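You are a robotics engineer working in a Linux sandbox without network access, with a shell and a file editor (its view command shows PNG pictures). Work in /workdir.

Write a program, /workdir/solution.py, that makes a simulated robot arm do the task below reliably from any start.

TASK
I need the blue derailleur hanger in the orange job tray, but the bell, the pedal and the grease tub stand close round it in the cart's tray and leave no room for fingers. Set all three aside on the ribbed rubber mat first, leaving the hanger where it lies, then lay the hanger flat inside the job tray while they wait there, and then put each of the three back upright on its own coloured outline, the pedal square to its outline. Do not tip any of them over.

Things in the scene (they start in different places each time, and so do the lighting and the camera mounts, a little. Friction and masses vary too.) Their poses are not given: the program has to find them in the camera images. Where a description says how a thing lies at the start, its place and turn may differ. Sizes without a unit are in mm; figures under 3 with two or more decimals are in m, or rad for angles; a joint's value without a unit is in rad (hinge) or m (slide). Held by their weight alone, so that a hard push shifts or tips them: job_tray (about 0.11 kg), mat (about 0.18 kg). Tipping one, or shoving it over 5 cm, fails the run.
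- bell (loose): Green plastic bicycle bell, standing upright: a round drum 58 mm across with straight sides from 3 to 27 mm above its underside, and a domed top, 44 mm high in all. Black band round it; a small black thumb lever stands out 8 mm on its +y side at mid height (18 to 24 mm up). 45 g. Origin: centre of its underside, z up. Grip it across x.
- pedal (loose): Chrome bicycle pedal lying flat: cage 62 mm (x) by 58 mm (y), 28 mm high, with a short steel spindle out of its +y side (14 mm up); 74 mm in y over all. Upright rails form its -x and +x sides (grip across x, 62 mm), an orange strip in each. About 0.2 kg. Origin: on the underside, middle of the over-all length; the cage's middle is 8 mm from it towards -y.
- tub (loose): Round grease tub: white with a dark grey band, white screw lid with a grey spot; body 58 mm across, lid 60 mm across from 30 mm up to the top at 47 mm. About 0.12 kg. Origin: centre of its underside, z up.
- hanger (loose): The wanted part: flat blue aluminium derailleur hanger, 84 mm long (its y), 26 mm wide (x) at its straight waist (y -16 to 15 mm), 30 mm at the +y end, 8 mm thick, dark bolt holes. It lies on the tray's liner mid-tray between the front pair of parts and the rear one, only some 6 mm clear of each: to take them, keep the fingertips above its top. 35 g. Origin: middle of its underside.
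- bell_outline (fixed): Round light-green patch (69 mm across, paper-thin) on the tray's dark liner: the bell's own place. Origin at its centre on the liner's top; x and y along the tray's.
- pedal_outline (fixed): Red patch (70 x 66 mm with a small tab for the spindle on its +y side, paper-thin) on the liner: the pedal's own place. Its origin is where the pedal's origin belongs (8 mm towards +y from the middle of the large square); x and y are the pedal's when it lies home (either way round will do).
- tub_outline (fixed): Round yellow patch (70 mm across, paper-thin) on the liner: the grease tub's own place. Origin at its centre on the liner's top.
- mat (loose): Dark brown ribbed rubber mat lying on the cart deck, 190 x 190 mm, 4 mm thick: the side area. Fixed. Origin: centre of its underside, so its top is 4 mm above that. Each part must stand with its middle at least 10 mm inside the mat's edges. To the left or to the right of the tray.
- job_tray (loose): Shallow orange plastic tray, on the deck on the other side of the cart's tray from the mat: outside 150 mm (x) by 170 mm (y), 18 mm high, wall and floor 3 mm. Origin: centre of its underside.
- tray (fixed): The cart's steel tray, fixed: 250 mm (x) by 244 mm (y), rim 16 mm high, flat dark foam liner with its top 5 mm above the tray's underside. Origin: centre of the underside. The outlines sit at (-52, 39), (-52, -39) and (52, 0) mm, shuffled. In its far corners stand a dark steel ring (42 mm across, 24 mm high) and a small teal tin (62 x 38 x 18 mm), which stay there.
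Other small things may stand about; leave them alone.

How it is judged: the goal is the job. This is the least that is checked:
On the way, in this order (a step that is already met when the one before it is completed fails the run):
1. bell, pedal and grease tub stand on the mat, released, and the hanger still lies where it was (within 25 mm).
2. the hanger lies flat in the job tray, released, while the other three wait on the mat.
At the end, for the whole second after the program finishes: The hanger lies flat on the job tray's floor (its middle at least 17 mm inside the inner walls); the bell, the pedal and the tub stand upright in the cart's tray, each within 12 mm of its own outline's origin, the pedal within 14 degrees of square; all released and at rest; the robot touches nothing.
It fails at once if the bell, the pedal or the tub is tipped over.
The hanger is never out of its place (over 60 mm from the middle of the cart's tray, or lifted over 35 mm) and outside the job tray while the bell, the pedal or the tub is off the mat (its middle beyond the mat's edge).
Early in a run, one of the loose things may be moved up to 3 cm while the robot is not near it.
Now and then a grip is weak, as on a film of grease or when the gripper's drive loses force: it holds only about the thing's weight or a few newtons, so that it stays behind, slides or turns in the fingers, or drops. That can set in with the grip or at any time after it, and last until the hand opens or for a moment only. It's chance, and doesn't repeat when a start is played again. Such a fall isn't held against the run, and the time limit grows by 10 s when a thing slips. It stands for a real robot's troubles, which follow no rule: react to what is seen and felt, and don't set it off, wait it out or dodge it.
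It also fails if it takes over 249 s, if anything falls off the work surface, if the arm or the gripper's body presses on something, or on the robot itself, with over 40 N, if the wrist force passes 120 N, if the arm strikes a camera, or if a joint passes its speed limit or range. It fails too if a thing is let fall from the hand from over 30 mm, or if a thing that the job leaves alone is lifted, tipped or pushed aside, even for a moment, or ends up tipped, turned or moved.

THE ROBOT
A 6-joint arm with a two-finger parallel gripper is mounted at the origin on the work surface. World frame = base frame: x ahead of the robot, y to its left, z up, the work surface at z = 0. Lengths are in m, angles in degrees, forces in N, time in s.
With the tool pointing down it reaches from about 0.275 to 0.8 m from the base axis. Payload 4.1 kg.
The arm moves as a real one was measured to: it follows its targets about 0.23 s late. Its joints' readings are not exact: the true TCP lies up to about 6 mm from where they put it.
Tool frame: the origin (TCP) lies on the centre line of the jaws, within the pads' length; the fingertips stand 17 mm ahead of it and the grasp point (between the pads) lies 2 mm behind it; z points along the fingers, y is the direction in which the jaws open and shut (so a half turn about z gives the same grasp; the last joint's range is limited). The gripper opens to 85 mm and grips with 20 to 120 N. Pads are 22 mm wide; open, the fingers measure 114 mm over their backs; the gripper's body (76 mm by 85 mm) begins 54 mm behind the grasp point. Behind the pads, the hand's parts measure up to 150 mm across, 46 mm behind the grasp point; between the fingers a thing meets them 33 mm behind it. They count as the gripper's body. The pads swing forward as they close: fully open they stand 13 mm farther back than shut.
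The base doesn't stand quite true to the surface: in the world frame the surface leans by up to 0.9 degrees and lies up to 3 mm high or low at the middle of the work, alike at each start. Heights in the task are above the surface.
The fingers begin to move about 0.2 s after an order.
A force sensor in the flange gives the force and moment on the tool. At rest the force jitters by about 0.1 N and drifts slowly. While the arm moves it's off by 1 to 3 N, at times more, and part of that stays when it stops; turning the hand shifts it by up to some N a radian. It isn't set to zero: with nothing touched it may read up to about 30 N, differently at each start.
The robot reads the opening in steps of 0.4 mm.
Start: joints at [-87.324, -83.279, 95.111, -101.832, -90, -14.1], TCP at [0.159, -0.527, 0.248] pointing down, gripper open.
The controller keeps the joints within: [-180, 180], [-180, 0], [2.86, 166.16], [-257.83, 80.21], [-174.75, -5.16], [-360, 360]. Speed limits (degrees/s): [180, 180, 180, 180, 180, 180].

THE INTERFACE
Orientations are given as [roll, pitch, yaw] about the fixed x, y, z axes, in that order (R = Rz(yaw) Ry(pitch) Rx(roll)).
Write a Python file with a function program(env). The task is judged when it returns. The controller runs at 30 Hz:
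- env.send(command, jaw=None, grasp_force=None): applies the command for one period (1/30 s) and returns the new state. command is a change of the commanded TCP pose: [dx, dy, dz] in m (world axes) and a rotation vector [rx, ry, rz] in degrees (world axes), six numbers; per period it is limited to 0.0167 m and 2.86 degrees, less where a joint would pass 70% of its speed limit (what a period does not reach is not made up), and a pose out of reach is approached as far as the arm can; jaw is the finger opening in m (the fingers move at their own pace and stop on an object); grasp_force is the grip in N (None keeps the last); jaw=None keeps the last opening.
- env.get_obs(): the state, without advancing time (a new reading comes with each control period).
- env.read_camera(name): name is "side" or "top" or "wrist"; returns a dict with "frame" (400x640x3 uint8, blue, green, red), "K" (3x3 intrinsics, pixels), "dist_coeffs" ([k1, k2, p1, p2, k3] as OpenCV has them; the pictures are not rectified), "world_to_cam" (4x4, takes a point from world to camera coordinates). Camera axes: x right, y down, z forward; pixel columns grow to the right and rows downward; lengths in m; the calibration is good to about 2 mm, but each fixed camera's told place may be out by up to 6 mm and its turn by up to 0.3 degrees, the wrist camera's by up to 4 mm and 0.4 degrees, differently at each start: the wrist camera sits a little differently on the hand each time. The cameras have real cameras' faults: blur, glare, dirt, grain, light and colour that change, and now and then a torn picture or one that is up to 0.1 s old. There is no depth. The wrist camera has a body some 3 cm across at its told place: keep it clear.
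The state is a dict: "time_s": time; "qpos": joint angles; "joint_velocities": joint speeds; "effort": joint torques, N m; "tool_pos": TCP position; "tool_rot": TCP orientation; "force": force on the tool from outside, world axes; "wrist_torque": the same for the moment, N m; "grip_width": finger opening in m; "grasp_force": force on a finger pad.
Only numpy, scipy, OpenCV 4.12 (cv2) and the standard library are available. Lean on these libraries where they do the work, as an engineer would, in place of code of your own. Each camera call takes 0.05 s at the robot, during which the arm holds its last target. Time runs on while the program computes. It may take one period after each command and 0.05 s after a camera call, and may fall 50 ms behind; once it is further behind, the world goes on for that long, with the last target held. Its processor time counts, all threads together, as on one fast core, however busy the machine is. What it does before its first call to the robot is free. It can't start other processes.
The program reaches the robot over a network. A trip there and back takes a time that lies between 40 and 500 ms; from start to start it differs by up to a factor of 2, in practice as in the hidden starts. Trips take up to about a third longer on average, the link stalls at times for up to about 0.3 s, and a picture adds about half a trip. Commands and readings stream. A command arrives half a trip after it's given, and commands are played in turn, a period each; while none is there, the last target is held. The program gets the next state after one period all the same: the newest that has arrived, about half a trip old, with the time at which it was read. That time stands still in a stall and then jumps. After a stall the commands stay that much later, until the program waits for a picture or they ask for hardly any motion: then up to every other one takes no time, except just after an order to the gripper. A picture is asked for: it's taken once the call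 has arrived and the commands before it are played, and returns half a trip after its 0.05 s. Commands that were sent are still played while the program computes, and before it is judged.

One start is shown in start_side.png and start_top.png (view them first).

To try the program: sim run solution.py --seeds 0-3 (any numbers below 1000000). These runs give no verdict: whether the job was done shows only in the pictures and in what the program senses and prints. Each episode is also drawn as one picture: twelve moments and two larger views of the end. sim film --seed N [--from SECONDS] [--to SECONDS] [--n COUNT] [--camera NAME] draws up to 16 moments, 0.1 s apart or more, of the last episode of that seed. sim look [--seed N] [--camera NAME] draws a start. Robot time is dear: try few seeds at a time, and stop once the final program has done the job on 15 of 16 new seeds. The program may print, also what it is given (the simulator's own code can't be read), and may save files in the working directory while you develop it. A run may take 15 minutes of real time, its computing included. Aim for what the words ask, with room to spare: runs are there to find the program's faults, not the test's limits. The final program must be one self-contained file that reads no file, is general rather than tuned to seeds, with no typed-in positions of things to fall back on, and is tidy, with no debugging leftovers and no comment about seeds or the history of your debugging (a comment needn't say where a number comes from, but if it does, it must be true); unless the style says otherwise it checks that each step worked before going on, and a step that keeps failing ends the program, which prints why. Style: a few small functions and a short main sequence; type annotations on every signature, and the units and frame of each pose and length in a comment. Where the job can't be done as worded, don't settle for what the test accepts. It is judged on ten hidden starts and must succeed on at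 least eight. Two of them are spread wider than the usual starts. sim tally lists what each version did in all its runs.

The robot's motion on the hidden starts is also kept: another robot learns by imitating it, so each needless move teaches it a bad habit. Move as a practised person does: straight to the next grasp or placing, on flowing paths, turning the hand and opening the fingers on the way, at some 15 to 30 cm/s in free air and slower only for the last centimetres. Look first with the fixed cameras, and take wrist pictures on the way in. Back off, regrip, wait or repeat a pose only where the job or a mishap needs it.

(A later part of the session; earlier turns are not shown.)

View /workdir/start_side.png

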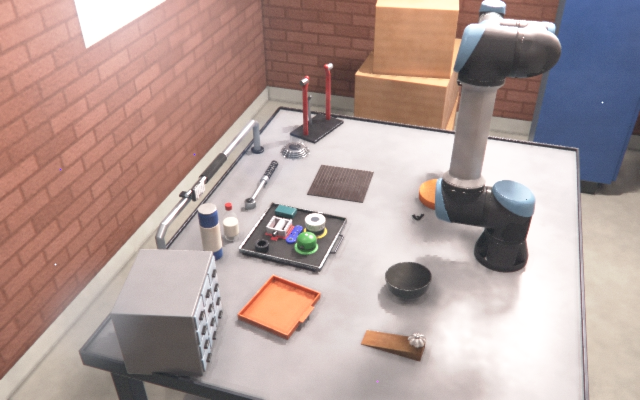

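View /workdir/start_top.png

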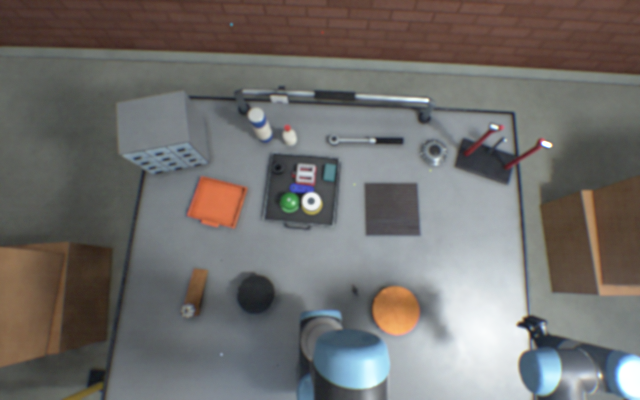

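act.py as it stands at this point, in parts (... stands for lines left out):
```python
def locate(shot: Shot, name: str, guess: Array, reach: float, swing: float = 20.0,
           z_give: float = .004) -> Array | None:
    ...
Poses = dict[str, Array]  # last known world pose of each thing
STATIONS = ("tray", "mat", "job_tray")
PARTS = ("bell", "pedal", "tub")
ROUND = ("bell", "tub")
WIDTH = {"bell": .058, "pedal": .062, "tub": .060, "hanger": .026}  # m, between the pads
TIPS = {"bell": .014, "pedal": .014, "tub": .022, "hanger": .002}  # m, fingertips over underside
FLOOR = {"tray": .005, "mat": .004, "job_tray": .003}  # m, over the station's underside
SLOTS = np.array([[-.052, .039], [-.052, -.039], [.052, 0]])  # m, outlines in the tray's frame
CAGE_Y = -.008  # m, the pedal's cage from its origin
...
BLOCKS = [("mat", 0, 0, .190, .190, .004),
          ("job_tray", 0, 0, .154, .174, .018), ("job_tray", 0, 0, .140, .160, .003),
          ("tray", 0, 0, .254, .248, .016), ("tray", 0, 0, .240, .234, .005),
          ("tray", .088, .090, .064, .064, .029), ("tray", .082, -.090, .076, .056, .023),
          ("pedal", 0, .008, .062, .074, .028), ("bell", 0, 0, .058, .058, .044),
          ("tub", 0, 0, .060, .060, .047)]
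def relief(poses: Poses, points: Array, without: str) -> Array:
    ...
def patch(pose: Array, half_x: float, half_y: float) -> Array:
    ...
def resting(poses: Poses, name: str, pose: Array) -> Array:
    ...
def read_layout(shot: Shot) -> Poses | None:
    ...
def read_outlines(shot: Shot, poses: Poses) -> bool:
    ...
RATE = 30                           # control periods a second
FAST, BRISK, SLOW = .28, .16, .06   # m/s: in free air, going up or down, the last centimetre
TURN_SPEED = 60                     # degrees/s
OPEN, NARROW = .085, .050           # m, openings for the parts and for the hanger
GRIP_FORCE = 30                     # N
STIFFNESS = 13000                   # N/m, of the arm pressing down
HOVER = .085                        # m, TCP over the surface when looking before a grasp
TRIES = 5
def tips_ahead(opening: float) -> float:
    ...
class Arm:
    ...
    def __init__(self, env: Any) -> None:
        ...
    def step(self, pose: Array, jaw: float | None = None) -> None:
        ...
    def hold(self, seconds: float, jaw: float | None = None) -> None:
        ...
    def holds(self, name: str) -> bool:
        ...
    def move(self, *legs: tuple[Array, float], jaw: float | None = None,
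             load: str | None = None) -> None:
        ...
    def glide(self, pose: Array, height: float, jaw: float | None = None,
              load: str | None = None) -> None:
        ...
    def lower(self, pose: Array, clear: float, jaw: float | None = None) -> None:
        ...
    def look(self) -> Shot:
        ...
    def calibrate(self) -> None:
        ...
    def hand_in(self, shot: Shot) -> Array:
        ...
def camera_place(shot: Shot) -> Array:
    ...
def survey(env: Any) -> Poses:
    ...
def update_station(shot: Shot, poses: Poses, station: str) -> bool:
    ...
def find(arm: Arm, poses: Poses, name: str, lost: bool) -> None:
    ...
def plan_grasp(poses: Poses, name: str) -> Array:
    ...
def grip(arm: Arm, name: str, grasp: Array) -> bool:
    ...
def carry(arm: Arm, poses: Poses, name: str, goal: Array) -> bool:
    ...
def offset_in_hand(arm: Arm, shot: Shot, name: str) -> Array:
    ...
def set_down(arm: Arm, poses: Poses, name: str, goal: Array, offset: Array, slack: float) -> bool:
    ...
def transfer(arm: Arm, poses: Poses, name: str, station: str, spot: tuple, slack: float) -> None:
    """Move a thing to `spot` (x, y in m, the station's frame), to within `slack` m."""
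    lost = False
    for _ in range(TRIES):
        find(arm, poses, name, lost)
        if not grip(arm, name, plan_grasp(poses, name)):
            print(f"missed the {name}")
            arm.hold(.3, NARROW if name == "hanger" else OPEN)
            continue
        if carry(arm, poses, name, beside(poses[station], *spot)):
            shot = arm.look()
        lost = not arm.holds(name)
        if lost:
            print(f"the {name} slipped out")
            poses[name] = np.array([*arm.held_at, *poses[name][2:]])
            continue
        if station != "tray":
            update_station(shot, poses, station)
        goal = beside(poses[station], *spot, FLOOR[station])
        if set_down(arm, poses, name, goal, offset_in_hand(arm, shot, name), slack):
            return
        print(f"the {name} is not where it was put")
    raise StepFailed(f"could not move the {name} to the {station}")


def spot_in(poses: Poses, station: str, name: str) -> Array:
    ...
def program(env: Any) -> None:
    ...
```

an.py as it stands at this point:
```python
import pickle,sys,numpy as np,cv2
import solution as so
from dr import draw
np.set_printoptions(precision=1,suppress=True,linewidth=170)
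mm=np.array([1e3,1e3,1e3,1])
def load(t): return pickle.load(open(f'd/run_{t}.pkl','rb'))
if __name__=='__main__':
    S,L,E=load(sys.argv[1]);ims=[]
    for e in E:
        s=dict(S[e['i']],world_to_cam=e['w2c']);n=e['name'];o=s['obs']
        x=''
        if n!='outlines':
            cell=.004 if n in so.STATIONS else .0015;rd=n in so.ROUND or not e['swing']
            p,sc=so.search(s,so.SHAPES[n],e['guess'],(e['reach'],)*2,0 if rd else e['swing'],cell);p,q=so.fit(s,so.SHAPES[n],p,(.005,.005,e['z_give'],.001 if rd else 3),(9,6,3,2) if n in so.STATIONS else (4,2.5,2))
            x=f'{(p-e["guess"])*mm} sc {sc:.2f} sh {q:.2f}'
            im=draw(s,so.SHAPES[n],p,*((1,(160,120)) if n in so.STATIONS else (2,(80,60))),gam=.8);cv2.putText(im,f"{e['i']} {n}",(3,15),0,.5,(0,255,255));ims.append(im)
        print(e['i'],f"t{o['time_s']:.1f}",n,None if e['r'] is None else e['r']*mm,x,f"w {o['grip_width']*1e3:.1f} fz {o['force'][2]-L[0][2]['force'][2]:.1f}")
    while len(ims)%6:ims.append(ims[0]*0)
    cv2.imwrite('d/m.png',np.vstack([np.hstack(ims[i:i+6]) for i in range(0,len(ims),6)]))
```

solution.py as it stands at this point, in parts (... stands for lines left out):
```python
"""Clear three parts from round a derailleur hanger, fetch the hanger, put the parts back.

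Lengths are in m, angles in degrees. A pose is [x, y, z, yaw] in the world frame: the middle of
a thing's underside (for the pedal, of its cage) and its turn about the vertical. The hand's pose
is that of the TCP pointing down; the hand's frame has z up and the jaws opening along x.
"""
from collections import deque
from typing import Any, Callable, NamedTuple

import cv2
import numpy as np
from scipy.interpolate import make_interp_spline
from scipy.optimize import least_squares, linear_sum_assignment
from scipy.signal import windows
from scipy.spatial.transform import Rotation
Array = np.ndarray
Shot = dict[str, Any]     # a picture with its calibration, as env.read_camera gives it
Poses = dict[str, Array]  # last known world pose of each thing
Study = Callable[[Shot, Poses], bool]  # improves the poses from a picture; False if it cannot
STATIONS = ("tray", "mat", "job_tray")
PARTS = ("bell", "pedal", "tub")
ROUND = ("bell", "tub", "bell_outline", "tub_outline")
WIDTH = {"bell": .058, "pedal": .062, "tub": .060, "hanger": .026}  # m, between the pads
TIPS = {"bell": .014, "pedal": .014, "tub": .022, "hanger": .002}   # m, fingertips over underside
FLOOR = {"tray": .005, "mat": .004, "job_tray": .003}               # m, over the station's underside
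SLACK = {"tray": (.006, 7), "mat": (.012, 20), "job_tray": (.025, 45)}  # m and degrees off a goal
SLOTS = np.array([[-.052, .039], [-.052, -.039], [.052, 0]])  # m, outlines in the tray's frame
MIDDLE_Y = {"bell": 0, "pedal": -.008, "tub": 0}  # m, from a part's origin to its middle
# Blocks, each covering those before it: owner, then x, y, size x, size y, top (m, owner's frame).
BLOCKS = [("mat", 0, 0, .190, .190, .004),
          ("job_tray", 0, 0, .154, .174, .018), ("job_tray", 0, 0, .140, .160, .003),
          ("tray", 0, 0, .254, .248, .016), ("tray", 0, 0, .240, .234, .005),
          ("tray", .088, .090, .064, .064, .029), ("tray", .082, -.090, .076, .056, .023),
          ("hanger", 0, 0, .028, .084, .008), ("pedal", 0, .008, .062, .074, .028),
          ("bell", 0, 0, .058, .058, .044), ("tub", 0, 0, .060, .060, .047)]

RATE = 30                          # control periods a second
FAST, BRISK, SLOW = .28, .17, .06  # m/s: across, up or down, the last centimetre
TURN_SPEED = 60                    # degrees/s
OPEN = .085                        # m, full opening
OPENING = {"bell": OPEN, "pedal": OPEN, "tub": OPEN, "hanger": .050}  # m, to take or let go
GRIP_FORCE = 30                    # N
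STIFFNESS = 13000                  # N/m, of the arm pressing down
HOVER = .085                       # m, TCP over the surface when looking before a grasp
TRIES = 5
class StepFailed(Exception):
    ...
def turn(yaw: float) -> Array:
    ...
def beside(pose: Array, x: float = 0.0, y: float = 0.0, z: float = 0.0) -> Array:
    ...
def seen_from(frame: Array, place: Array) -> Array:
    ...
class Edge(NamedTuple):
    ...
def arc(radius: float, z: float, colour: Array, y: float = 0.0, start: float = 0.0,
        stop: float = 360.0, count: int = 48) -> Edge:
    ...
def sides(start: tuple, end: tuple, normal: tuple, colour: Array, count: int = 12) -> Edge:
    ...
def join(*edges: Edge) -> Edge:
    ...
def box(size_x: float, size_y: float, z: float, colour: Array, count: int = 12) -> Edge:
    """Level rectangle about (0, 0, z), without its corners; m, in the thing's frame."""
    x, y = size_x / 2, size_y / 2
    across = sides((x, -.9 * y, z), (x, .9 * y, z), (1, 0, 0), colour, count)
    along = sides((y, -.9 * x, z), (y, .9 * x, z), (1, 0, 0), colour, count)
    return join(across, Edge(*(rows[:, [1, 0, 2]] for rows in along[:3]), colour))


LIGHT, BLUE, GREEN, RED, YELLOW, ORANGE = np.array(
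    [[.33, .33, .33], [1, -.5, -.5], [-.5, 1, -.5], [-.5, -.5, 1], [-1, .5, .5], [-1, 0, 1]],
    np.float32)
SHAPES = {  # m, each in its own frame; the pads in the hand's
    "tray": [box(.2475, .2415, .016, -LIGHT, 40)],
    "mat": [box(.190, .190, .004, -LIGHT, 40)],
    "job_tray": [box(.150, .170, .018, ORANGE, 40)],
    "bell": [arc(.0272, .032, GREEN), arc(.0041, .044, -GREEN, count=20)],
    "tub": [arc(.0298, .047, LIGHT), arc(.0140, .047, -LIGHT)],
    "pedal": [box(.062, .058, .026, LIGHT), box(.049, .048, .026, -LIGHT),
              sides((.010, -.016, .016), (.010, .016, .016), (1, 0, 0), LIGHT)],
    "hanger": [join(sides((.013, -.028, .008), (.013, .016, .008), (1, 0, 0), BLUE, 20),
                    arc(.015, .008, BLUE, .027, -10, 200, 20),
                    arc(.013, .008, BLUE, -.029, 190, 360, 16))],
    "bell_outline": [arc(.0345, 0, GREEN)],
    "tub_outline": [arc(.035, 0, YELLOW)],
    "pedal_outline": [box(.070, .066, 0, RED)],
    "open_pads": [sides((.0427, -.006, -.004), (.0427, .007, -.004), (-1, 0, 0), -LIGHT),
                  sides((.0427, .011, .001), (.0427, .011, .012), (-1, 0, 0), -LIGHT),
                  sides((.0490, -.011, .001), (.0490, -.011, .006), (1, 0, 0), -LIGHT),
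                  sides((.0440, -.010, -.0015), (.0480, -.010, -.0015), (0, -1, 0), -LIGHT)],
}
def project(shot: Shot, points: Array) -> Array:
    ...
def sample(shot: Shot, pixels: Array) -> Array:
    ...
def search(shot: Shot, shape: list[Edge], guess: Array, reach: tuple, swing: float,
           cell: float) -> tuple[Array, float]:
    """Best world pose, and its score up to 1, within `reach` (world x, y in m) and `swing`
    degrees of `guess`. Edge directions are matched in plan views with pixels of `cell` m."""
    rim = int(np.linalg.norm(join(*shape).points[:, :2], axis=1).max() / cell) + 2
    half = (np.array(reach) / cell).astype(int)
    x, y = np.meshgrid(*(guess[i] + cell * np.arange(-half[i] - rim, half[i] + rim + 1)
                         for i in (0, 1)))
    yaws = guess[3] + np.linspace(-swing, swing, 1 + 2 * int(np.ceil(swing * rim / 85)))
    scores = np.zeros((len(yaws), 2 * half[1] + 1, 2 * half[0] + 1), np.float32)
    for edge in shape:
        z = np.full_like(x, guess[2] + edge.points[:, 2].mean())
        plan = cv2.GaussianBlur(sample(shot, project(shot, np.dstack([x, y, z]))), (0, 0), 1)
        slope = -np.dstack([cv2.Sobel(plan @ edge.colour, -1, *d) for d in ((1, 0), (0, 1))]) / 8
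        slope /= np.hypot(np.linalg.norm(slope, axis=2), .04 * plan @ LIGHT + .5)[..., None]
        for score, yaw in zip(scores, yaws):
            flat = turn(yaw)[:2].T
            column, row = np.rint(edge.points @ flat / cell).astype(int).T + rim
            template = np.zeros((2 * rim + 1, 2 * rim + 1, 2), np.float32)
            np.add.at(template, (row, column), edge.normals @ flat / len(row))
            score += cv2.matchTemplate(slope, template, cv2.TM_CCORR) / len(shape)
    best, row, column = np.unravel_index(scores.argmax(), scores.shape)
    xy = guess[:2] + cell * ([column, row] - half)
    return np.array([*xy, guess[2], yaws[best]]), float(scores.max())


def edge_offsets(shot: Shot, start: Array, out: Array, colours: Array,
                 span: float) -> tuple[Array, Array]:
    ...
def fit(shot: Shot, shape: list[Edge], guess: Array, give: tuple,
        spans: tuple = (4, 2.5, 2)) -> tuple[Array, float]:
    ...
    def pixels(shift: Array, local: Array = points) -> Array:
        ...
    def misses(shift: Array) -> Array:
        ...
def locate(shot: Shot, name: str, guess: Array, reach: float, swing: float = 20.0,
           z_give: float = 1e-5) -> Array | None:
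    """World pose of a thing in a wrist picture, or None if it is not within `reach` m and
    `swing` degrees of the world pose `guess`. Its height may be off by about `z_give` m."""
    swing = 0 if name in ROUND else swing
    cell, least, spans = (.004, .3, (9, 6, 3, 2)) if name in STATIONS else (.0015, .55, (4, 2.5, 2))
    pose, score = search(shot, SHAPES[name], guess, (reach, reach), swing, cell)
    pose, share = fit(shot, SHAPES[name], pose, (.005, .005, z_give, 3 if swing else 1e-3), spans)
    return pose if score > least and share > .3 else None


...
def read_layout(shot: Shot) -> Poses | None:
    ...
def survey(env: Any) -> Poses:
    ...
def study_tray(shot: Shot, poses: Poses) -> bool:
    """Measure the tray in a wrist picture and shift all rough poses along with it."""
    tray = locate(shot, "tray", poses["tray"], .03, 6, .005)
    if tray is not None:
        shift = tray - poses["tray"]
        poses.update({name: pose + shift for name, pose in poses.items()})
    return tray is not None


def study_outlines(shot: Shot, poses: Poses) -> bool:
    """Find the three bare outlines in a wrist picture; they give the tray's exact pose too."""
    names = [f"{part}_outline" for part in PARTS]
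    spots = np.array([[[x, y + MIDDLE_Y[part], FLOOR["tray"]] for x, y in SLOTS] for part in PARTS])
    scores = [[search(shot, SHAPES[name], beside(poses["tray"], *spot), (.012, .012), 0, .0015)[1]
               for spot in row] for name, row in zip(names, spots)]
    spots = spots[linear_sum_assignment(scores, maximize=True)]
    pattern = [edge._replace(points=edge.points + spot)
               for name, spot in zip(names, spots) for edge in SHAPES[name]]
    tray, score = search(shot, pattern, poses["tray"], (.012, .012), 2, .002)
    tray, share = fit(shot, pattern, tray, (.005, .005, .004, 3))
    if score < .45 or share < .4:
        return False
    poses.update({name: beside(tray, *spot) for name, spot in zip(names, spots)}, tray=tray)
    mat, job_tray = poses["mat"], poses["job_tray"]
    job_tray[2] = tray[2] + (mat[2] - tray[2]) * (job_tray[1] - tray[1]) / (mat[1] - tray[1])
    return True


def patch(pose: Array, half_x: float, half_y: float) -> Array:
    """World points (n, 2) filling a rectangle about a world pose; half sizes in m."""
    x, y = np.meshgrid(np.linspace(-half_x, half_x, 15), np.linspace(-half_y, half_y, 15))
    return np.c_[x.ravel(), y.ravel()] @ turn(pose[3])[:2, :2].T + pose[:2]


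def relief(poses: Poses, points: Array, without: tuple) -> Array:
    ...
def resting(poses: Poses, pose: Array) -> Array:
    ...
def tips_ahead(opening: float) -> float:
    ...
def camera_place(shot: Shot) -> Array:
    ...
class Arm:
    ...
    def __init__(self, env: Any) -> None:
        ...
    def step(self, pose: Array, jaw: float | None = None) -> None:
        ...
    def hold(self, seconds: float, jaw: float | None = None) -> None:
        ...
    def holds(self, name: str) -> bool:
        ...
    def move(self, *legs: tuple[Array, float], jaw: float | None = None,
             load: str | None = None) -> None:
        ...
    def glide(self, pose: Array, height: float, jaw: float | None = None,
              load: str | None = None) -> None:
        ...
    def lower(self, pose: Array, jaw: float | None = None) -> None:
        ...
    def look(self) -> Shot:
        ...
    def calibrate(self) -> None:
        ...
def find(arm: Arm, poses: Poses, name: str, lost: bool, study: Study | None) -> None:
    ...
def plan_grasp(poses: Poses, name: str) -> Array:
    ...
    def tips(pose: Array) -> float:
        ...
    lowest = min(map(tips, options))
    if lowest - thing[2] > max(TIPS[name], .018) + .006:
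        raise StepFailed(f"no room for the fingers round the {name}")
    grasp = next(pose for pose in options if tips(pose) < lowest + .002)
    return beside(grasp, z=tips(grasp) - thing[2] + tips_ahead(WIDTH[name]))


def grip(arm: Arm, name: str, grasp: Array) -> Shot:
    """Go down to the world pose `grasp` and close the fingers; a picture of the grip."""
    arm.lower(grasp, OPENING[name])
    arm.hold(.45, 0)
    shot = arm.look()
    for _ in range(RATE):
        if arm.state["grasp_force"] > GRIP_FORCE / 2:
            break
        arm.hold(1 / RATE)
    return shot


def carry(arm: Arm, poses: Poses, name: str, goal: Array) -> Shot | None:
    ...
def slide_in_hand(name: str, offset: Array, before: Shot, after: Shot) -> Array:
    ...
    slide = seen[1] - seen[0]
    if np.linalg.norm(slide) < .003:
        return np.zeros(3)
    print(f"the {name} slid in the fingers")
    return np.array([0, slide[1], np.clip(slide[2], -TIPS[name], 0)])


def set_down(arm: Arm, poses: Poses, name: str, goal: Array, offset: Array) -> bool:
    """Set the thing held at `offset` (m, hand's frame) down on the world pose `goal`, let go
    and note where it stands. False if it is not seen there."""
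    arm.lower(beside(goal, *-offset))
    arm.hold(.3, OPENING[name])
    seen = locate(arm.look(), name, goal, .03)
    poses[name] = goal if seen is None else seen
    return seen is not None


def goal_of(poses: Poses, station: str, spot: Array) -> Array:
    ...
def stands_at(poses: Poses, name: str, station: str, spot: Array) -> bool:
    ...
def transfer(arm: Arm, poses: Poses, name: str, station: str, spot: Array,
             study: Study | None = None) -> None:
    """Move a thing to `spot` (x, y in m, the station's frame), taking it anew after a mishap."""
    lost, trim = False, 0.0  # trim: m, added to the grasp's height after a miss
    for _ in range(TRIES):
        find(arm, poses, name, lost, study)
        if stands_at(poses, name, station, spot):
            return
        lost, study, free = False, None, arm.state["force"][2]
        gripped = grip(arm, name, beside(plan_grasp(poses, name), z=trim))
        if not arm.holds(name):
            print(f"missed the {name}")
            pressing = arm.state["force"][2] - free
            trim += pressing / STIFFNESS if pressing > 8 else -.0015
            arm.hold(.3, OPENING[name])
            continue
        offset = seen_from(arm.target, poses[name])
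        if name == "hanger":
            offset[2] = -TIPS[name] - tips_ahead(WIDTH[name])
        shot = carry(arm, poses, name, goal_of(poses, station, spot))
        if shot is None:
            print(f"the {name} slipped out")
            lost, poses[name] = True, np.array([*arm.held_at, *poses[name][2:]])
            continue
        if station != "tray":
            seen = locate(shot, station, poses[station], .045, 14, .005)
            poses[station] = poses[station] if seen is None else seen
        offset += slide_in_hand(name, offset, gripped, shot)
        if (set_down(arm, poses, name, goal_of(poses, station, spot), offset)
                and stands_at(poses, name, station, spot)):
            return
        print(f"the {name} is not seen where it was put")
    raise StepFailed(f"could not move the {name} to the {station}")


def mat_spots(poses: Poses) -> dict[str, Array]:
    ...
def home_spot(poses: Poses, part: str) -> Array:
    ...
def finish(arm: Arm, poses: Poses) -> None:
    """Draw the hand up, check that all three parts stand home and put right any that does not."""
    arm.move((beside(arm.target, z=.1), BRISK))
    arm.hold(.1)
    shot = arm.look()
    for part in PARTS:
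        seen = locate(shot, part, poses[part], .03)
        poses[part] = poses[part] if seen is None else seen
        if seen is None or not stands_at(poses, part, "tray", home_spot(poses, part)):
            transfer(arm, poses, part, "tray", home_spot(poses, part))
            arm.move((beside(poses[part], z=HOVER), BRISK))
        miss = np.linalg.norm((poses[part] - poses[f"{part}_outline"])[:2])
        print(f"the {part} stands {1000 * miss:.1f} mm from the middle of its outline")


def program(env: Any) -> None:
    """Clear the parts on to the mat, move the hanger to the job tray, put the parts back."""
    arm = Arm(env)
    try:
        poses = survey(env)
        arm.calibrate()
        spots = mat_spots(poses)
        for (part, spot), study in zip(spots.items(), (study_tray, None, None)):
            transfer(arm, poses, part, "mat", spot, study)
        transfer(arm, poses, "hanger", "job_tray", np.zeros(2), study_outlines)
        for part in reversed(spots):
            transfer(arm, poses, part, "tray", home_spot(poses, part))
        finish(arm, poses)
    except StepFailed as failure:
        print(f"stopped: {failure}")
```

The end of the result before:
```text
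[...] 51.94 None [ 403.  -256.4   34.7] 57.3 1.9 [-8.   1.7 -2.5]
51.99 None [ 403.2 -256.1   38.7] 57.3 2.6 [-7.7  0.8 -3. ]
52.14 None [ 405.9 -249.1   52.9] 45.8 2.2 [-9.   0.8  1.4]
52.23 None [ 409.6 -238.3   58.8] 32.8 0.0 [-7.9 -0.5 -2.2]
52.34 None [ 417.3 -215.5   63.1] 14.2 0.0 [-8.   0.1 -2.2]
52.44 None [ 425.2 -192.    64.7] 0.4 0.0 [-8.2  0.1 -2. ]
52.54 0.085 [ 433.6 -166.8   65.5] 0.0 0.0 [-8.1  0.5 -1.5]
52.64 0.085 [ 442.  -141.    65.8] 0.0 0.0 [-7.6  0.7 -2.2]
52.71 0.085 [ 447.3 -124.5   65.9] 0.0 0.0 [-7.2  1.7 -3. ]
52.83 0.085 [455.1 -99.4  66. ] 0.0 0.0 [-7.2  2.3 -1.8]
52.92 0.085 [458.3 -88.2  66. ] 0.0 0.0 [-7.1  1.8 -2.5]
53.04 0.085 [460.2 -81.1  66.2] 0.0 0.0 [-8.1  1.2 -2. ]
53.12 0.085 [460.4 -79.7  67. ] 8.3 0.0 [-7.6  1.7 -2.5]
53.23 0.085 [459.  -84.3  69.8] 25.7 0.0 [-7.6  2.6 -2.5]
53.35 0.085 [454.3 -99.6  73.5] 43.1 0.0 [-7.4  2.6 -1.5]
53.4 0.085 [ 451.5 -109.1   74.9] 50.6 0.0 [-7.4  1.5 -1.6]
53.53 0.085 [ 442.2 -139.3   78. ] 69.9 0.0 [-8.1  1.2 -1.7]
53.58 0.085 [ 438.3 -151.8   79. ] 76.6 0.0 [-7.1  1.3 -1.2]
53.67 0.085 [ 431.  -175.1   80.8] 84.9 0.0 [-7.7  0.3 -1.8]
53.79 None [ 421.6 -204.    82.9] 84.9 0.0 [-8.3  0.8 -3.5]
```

```bash
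cd /workdir; python3 - <<'E'
s=open('solution.py').read()
def rep(a,b):
    global s
    assert s.count(a)==1,(s.count(a),a); s=s.replace(a,b)
rep("from collections import deque\n","from collections import deque\nfrom itertools import product\n")
rep('''("tray", .082, -.090, .076, .056, .023)''','''("tray", .066, -.090, .080, .056, .023)''')
rep('''    "mat": [box(.190''','''    "tray_rim": [box(.2475, .2415, .016, -LIGHT, 40), box(.2525, .2465, .016, LIGHT, 40)],
    "mat": [box(.190''')
rep('''        for score, yaw in zip(scores, yaws):
''','''        slope = np.nan_to_num(slope)
        for score, yaw in zip(scores, yaws):
''')
rep('''def patch(pose''','''def unobstructed(shot: Shot, poses: Poses, held: str, offset: Array) -> Shot:
    """The wrist picture with NaN over the hand, the thing it holds (at `offset`, m in the hand's
    frame) and the things near by, so that their edges mislead no search."""
    hand = shot["hand"]
    half = WIDTH[held] / 2 + .016
    solids = [(hand, (-half, half), (-.013, .013), (-.017, .035)),  # fingers; m, hand's frame
              (hand, (-.076, .076), (-.020, .020), (.035, .100))]   # links and body
    for owner, _, y, size_x, size_y, top in BLOCKS:
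        pose = beside(hand, *offset) if owner == held else poses[owner]
        if owner not in STATIONS and np.linalg.norm((pose - hand)[:2]) < .2:
            solids.append((pose, (-size_x / 2, size_x / 2), (y - size_y / 2, y + size_y / 2), (0, top)))
    frame = shot["frame"].astype(np.float32)
    for pose, *extents in solids:
        corners = project(shot, np.array(list(product(*extents))) @ turn(pose[3]).T + pose[:3])
        cv2.fillConvexPoly(frame, cv2.convexHull(corners.astype(np.int32)), (np.nan,) * 3)
    return {**shot, "frame": frame}


def patch(pose''')
open('solution.py','w').write(s)
E
cat > st3.py <<'E'
from an import *
import glob
ims=[]
for f in sorted(glob.glob('d/run_*.pkl')):
    S,L,E=load(f[6:12]);tr=[e for e in E if e['name']=='outlines'][0]['r']
    print(f,[round(s['obs']['grasp_force']) for s in S if s['obs']['grip_width']<.07])
    poses={n:np.array([9.,9,0,0]) for n in (*so.PARTS,'hanger',*so.STATIONS)}
    for k,e in enumerate(E):
        n=e['name'];s=dict(S[e['i']],world_to_cam=e['w2c'])
        if n=='tray':
            p,sc=so.search(s,so.SHAPES['tray_rim'],e['guess'],(.025,.025),4,.0015);p,q=so.fit(s,so.SHAPES['tray_rim'],p,(.005,.005,.005,3),(3,2,1.5));print(' tray',(p-tr)*mm,round(sc,2),round(q,2))
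        elif n in so.STATIONS:
            held=E[k+1]['name'];o=s['obs'];yaw=o['tool_rot'][2]+90
            s['hand']=so.beside(np.r_[so.camera_place(S[e['i']]),yaw],.0061,.0735,-.1255)
            u=so.unobstructed(s,poses,held,np.array([0,0,-so.TIPS[held]-so.tips_ahead(so.WIDTH[held])]))
            p,sc=so.search(u,so.SHAPES[n],e['guess'],(.045,.045),8,.003);p,q=so.fit(u,so.SHAPES[n],p,(.005,.005,.005,3),(7,5,3,2));print(' ',n,p*mm,round(sc,2),round(q,2))
            u['frame']=np.nan_to_num(u['frame']);ims.append(draw(u,so.SHAPES[n],p,1.5,(160,110)))
        elif n!='outlines' and e['r'] is not None and e['z_give']<.005:poses[n]=e['r']
cv2.imwrite('d/m.png',np.vstack([np.hstack(ims[i:i+4]) for i in range(0,len(ims),4)]))
E
python3 st3.py
```

View /workdir/d/m.png

```text
d/run_473962.pkl [31, 32, 30, 32, 35, 34, 30, 30, 0, 36, 35, 31, 32, 32, 32]
 tray [ 0.5  1.  -1.4 -0.4] 0.46 0.82
  mat [539.3 303.4   5.5  -2.4] 0.56 0.62
  mat [539.2 301.3   4.7  -2. ] 0.32 0.38
  mat [539.3 302.3   3.4  -2. ] 0.29 0.34
  job_tray [ 506.  -326.6   -1.5   -1.2] 0.55 0.55
d/run_496056.pkl [34, 33, 31, 32, 32, 32, 30, 30, 0, 32, 32, 31, 32, 35, 34]
 tray [ 0.8  0.1 -0.5 -0.2] 0.3 0.58
  mat [ 552.2 -189.8   -1.1   -1.9] 0.36 0.4
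  mat [ 551.9 -189.1   -0.3   -1.2] 0.48 0.58
  mat [ 551.9 -187.6   -2.4   -1.3] 0.21 0.26
  job_tray [564.4 424.5   8.2   8.3] 0.43 0.44
d/run_629331.pkl [34, 33, 31, 32, 31, 32, 30, 4, 0, 31, 32, 32, 32, 13, 34, 33]
 tray [ 0.4  1.  -1.8 -0.4] 0.45 0.92
  mat [539.5 288.3   4.7   3.3] 0.6 0.66
  mat [539.1 285.9   4.1   3.7] 0.33 0.39
  mat [540.6 286.6   4.6   3.8] 0.3 0.32
  job_tray [ 532.1 -321.9   -1.2   11.6] 0.53 0.56
d/run_858070.pkl [32, 32, 35, 30, 0, 35, 33, 32]
 tray [ 1.1  1.2 -0.8 -0.7] 0.3 0.64
  mat [537.8 354.6   6.4   0. ] 0.63 0.78
  mat [536.9 351.8   6.1   0.7] 0.32 0.39
  mat [537.1 351.9   3.8   0.5] 0.28 0.36
  job_tray [ 539.7 -234.6   -0.2    7.4] 0.57 0.57
d/run_922577.pkl [31, 32, 30, 32, 35, 34, 30, 30, 0, 35, 34, 4, 32, 32, 31, 32]
 tray [ 0.2  0.4 -1.  -0.2] 0.35 0.63
  mat [ 452.1 -305.6   -3.5   -1.8] 0.35 0.42
  mat [ 453.4 -305.3   -3.1   -2.1] 0.4 0.59
  mat [ 453.3 -305.9   -4.    -1.9] 0.32 0.37
  job_tray [504.5 295.4   4.7   9.2] 0.45 0.46
```

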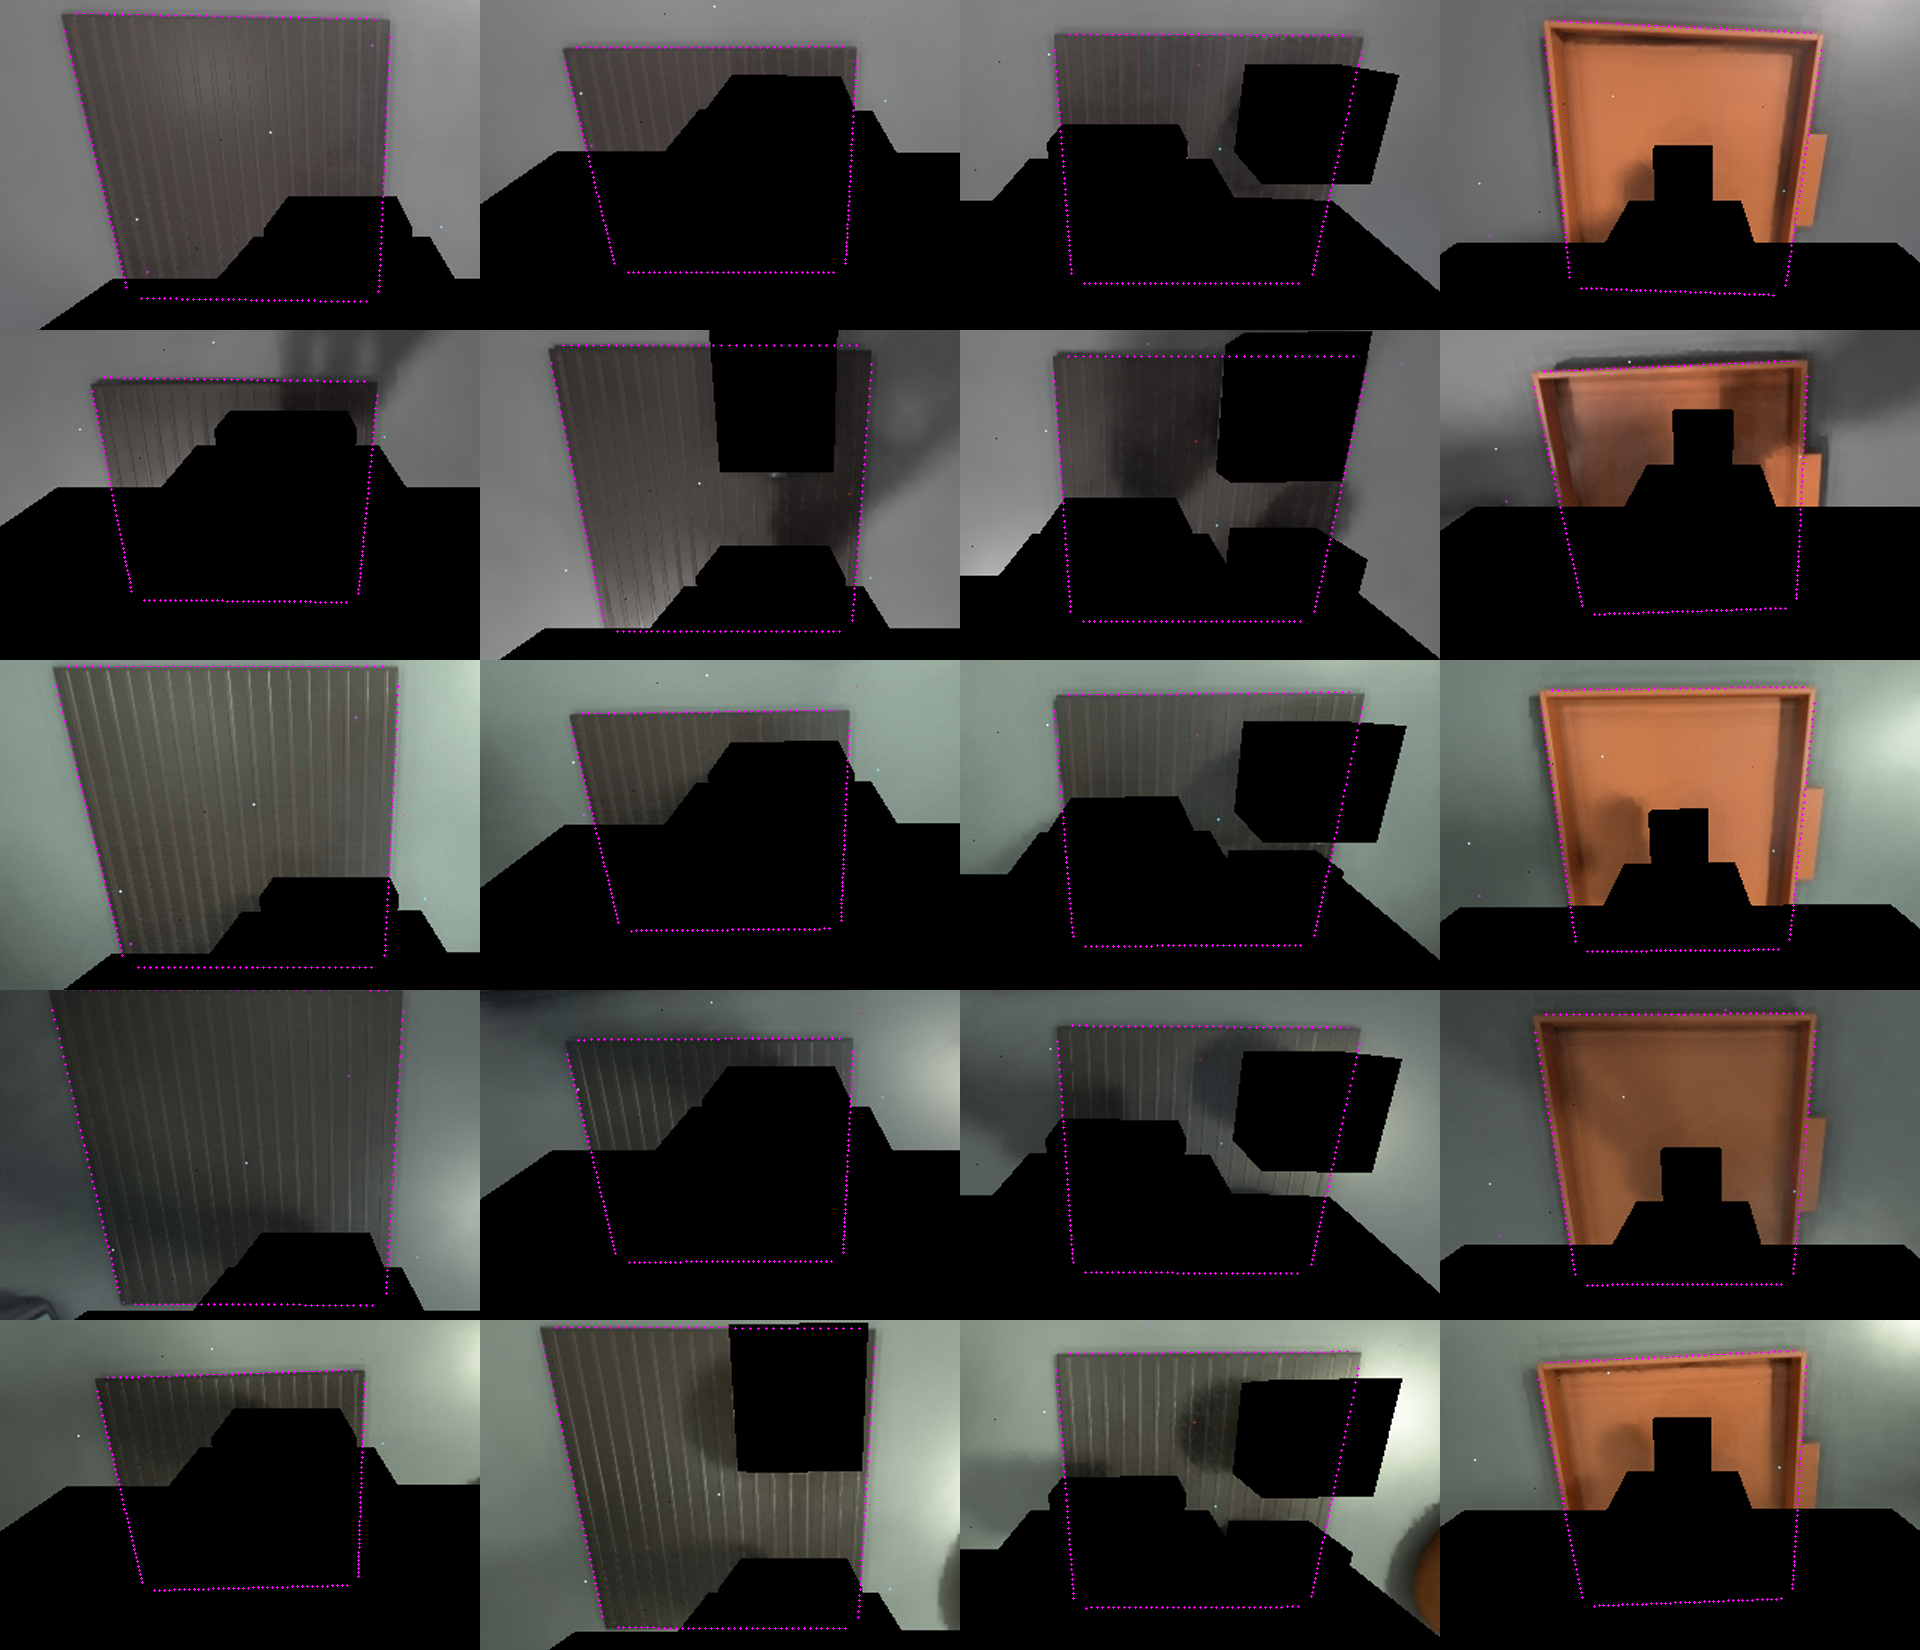

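```bash
cd /workdir; python3 - <<'E'
s=open('solution.py').read()
def rep(a,b):
    global s
    assert s.count(a)==1,(s.count(a),a); s=s.replace(a,b)
rep("box(.2475, .2415, .016, -LIGHT, 40), box(.2525, .2465","box(.2465, .2405, .016, -LIGHT, 40), box(.2515, .2455")
rep('''    cell, least, spans = (.004, .3, (9, 6, 3, 2)) if name in STATIONS else (.0015, .55, (4, 2.5, 2))
''','''    large = name in STATIONS  # and so partly hidden by the hand
    cell, spans, least = (.003, (7, 5, 3, 2), .13) if large else (.0015, (4, 2.5, 2), .55)
''')
rep("return pose if score > least and share > .3 else None","return pose if score > least and share > min(least, .3) else None")
rep('''    tray = locate(shot, "tray", poses["tray"], .03, 6, .005)
    if tray is not None:
        shift = tray - poses["tray"]
        poses.update({name: pose + shift for name, pose in poses.items()})
    return tray is not None
''','''    tray = locate(shot, "tray", poses["tray"], .03, 5, .005)
    if tray is None:
        return False
    tray, _ = search(shot, SHAPES["tray_rim"], tray, (.004, .025), 1, .0015)
    tray, share = fit(shot, SHAPES["tray_rim"], tray, (.005, .005, .005, 3), (3, 2, 1.5))
    if share < .3:
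        return False
    shift = tray - poses["tray"]
    poses.update({name: pose + shift for name, pose in poses.items()})
    return True
''')
rep("(.012, .012), 0, .0015)[1]","(.02, .02), 0, .002)[1]")
rep('poses["tray"], (.012, .012), 2, .002)','poses["tray"], (.02, .02), 2, .002)')
rep('''    """Go down to the world pose `grasp` and close the fingers; a picture of the grip."""
    arm.lower(grasp, OPENING[name])
    arm.hold(.45, 0)
    shot = arm.look()
    for _ in range(RATE):
        if arm.state["grasp_force"] > GRIP_FORCE / 2:
            break
        arm.hold(1 / RATE)
    return shot
''','''    """Go down to the world pose `grasp` and close the fingers; a picture of the grip."""
    arm.lower(grasp, OPENING[name])
    arm.hold(.45, 0)
    return arm.look()
''')
rep('''        lost, study, free = False, None, arm.state["force"][2]
        gripped = grip(arm, name, beside(plan_grasp(poses, name), z=trim))
        if not arm.holds(name):
            print(f"missed the {name}")
            pressing = arm.state["force"][2] - free
            trim += pressing / STIFFNESS if pressing > 8 else -.0015
            arm.hold(.3, OPENING[name])
            continue
        offset = seen_from(arm.target, poses[name])
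        if name == "hanger":
            offset[2] = -TIPS[name] - tips_ahead(WIDTH[name])
        shot = carry(arm, poses, name, goal_of(poses, station, spot))
        if shot is None:
            print(f"the {name} slipped out")
            lost, poses[name] = True, np.array([*arm.held_at, *poses[name][2:]])
            continue
        if station != "tray":
            seen = locate(shot, station, poses[station], .045, 14, .005)
            poses[station] = poses[station] if seen is None else seen
        offset += slide_in_hand(name, offset, gripped, shot)
''','''        lost, study = False, None
        gripped = grip(arm, name, plan_grasp(poses, name))
        if gripped is None:
            continue
        offset = seen_from(arm.target, poses[name])
        if name == "hanger":  # it is thin: wherever it lay, it is now at the fingertips
            offset[2] = -TIPS[name] - tips_ahead(WIDTH[name])
        shot = carry(arm, poses, name, goal_of(poses, station, spot))
        if shot is None:
            print(f"the {name} slipped out")
            lost, poses[name] = True, np.array([*arm.held_at, *poses[name][2:]])
            continue
        offset += slide_in_hand(name, offset, gripped, shot)
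        if station != "tray":
            follow_station(arm, poses, station, shot, name, offset)
''')
rep('''    lost, trim = False, 0.0  # trim: m, added to the grasp's height after a miss
''','''    lost = False
''')
rep('''def grip(arm: Arm, name: str, grasp: Array) -> Shot:
    """Go down to the world pose `grasp` and close the fingers; a picture of the grip."""
    arm.lower(grasp, OPENING[name])
    arm.hold(.45, 0)
    return arm.look()
''','''def grip(arm: Arm, name: str, grasp: Array) -> Shot | None:
    """Go down to the world pose `grasp` and close the fingers, anew if the hold feels wrong.
    A picture of the firm grip, or None with the fingers open."""
    free = arm.state["force"][2]
    arm.lower(grasp, OPENING[name])
    for _ in range(3):
        arm.hold(.47, 0)
        shot = arm.look()
        held, pressing = arm.holds(name), arm.state["force"][2] - free
        if held and arm.state["grasp_force"] > .7 * GRIP_FORCE:
            return shot
        print(f"the grip on the {name} is weak" if held else f"missed the {name}")
        arm.hold(.4, OPENING[name])
        if not held and name != "hanger":
            break
        if not held:  # the fingertips either caught on the surface or passed over the hanger
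            arm.move((beside(arm.target, z=pressing / STIFFNESS if pressing > 8 else -.002), SLOW))
    return None
''')
rep('''def set_down(''','''def follow_station(arm: Arm, poses: Poses, station: str, shot: Shot, held: str,
                   offset: Array) -> None:
    """Measure the mat or the job tray, which may have shifted, past the thing `held` at `offset`
    (m, hand's frame)."""
    for _ in range(TRIES):
        seen = locate(unobstructed(shot, poses, held, offset), station, poses[station], .05, 12, .005)
        if seen is not None:
            poses[station] = seen
            return
        arm.move((beside(arm.target, z=.01), BRISK))
        shot = arm.look()
    raise StepFailed(f"cannot make out the {station}")


def set_down(''')
rep('''    arm.move((beside(arm.target, z=.1), BRISK))
    arm.hold(.1)
''','''    view = beside(poses["tray"], -.02, .04, .14)
    arm.glide(view, poses["tray"][2] + HOVER)
    arm.hold(.1)
''')
rep('''        if seen is None or not stands_at(''','''        if not stands_at(''')
rep('''        transfer(arm, poses, "hanger",''','''        for part, spot in spots.items():
            if abs(seen_from(poses["mat"], poses[part])[:2]).max() > .075:
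                transfer(arm, poses, part, "mat", spot)
        transfer(arm, poses, "hanger",''')
open('solution.py','w').write(s)
s=open('an.py').read()
s=s.replace("""            x=f'{(p-e["guess"])*mm} sc""","""            x=f'{((p if e["r"] is None else e["r"])-e["guess"])*mm} sc""").replace("s=dict(S[e['i']],world_to_cam=e['w2c']);n","s=dict(S[e['i']],world_to_cam=e['w2c'])\n        if e.get('z_give')==.008 and len(sys.argv)<3:continue\n        n")
open('an.py','w').write(s)
E
cat > inj.py <<'E'

# ---- test only: let go in mid carry
_carry, _step = carry, Arm.step
_INJ = dict(done=set(), left=0, at=None); _RNG = np.random.default_rng()
def carry(arm, poses, name, goal):
    key = (name, bool('tub_outline' in poses))
    _INJ['at'] = None
    if key not in _INJ['done'] and (name == 'hanger' or _RNG.random() < .5):
        f = _RNG.uniform(.1, .7); _INJ.update(start=arm.target[:2].copy(), at=f * np.linalg.norm((goal - arm.target)[:2]))
        print('INJECT', name, round(f, 2), round(arm.state['time_s'], 1))
    _INJ['done'].add(key)
    return _carry(arm, poses, name, goal)
def _istep(self, pose, jaw=None):
    if _INJ['at'] is not None and np.linalg.norm(pose[:2] - _INJ['start']) > _INJ['at']:
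        _INJ.update(at=None, left=6, w=self.state['grip_width'])
    if _INJ['left']:
        _INJ['left'] -= 1; jaw = _INJ['w'] + .005 if _INJ['left'] else 0
    _step(self, pose, jaw)
Arm.step = _istep
E
cat solution.py wrap.py inj.py > dev.py; time sim run dev.py --seeds 20-22
```

```text
seed 20: ran (31.25 s, 0.53 s of it while the program computed)
  peaks (forces smoothed over 0.04 s; joint_speed as a share of its limit): {'wrist_N': 16.39, 'joint_speed': 0.23}
  printed:
    INJECT tub 0.55 5.7
    the tub slipped out
    the tub slid in the fingers
    INJECT pedal 0.25 26.1
    the pedal slipped out
    stopped: no room for the fingers round the pedal
    tag 619482
seed 21: ran (38.73 s, 0.78 s of it while the program computed)
  peaks (forces smoothed over 0.04 s; joint_speed as a share of its limit): {'wrist_N': 20.91, 'joint_speed': 0.26}
  printed:
    INJECT pedal 0.58 14.6
    the pedal slipped out
    INJECT bell 0.38 27.0
    the bell slipped out
    stopped: cannot find the bell right way up
    tag 253342
seed 22: ran (45.03 s, 0.67 s of it while the program computed)
  peaks (forces smoothed over 0.04 s; joint_speed as a share of its limit): {'wrist_N': 32.66, 'joint_speed': 0.23}
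  printed:
    the grip on the bell is weak
    INJECT bell 0.6 7.8
    the bell slipped out
    INJECT pedal 0.45 20.7
    the pedal slipped out
    INJECT tub 0.41 33.8
    the tub slipped out
    stopped: cannot find the tub right way up
    tag 577242
seed 20 drawn, picture: /workdir/pics/film_10_20.png
seed 21 drawn, picture: /workdir/pics/film_10_21.png
seed 22 drawn, picture: /workdir/pics/film_10_22.png
3 run

real	3m7.032s
user	0m0.067s
sys	0m0.033s
```

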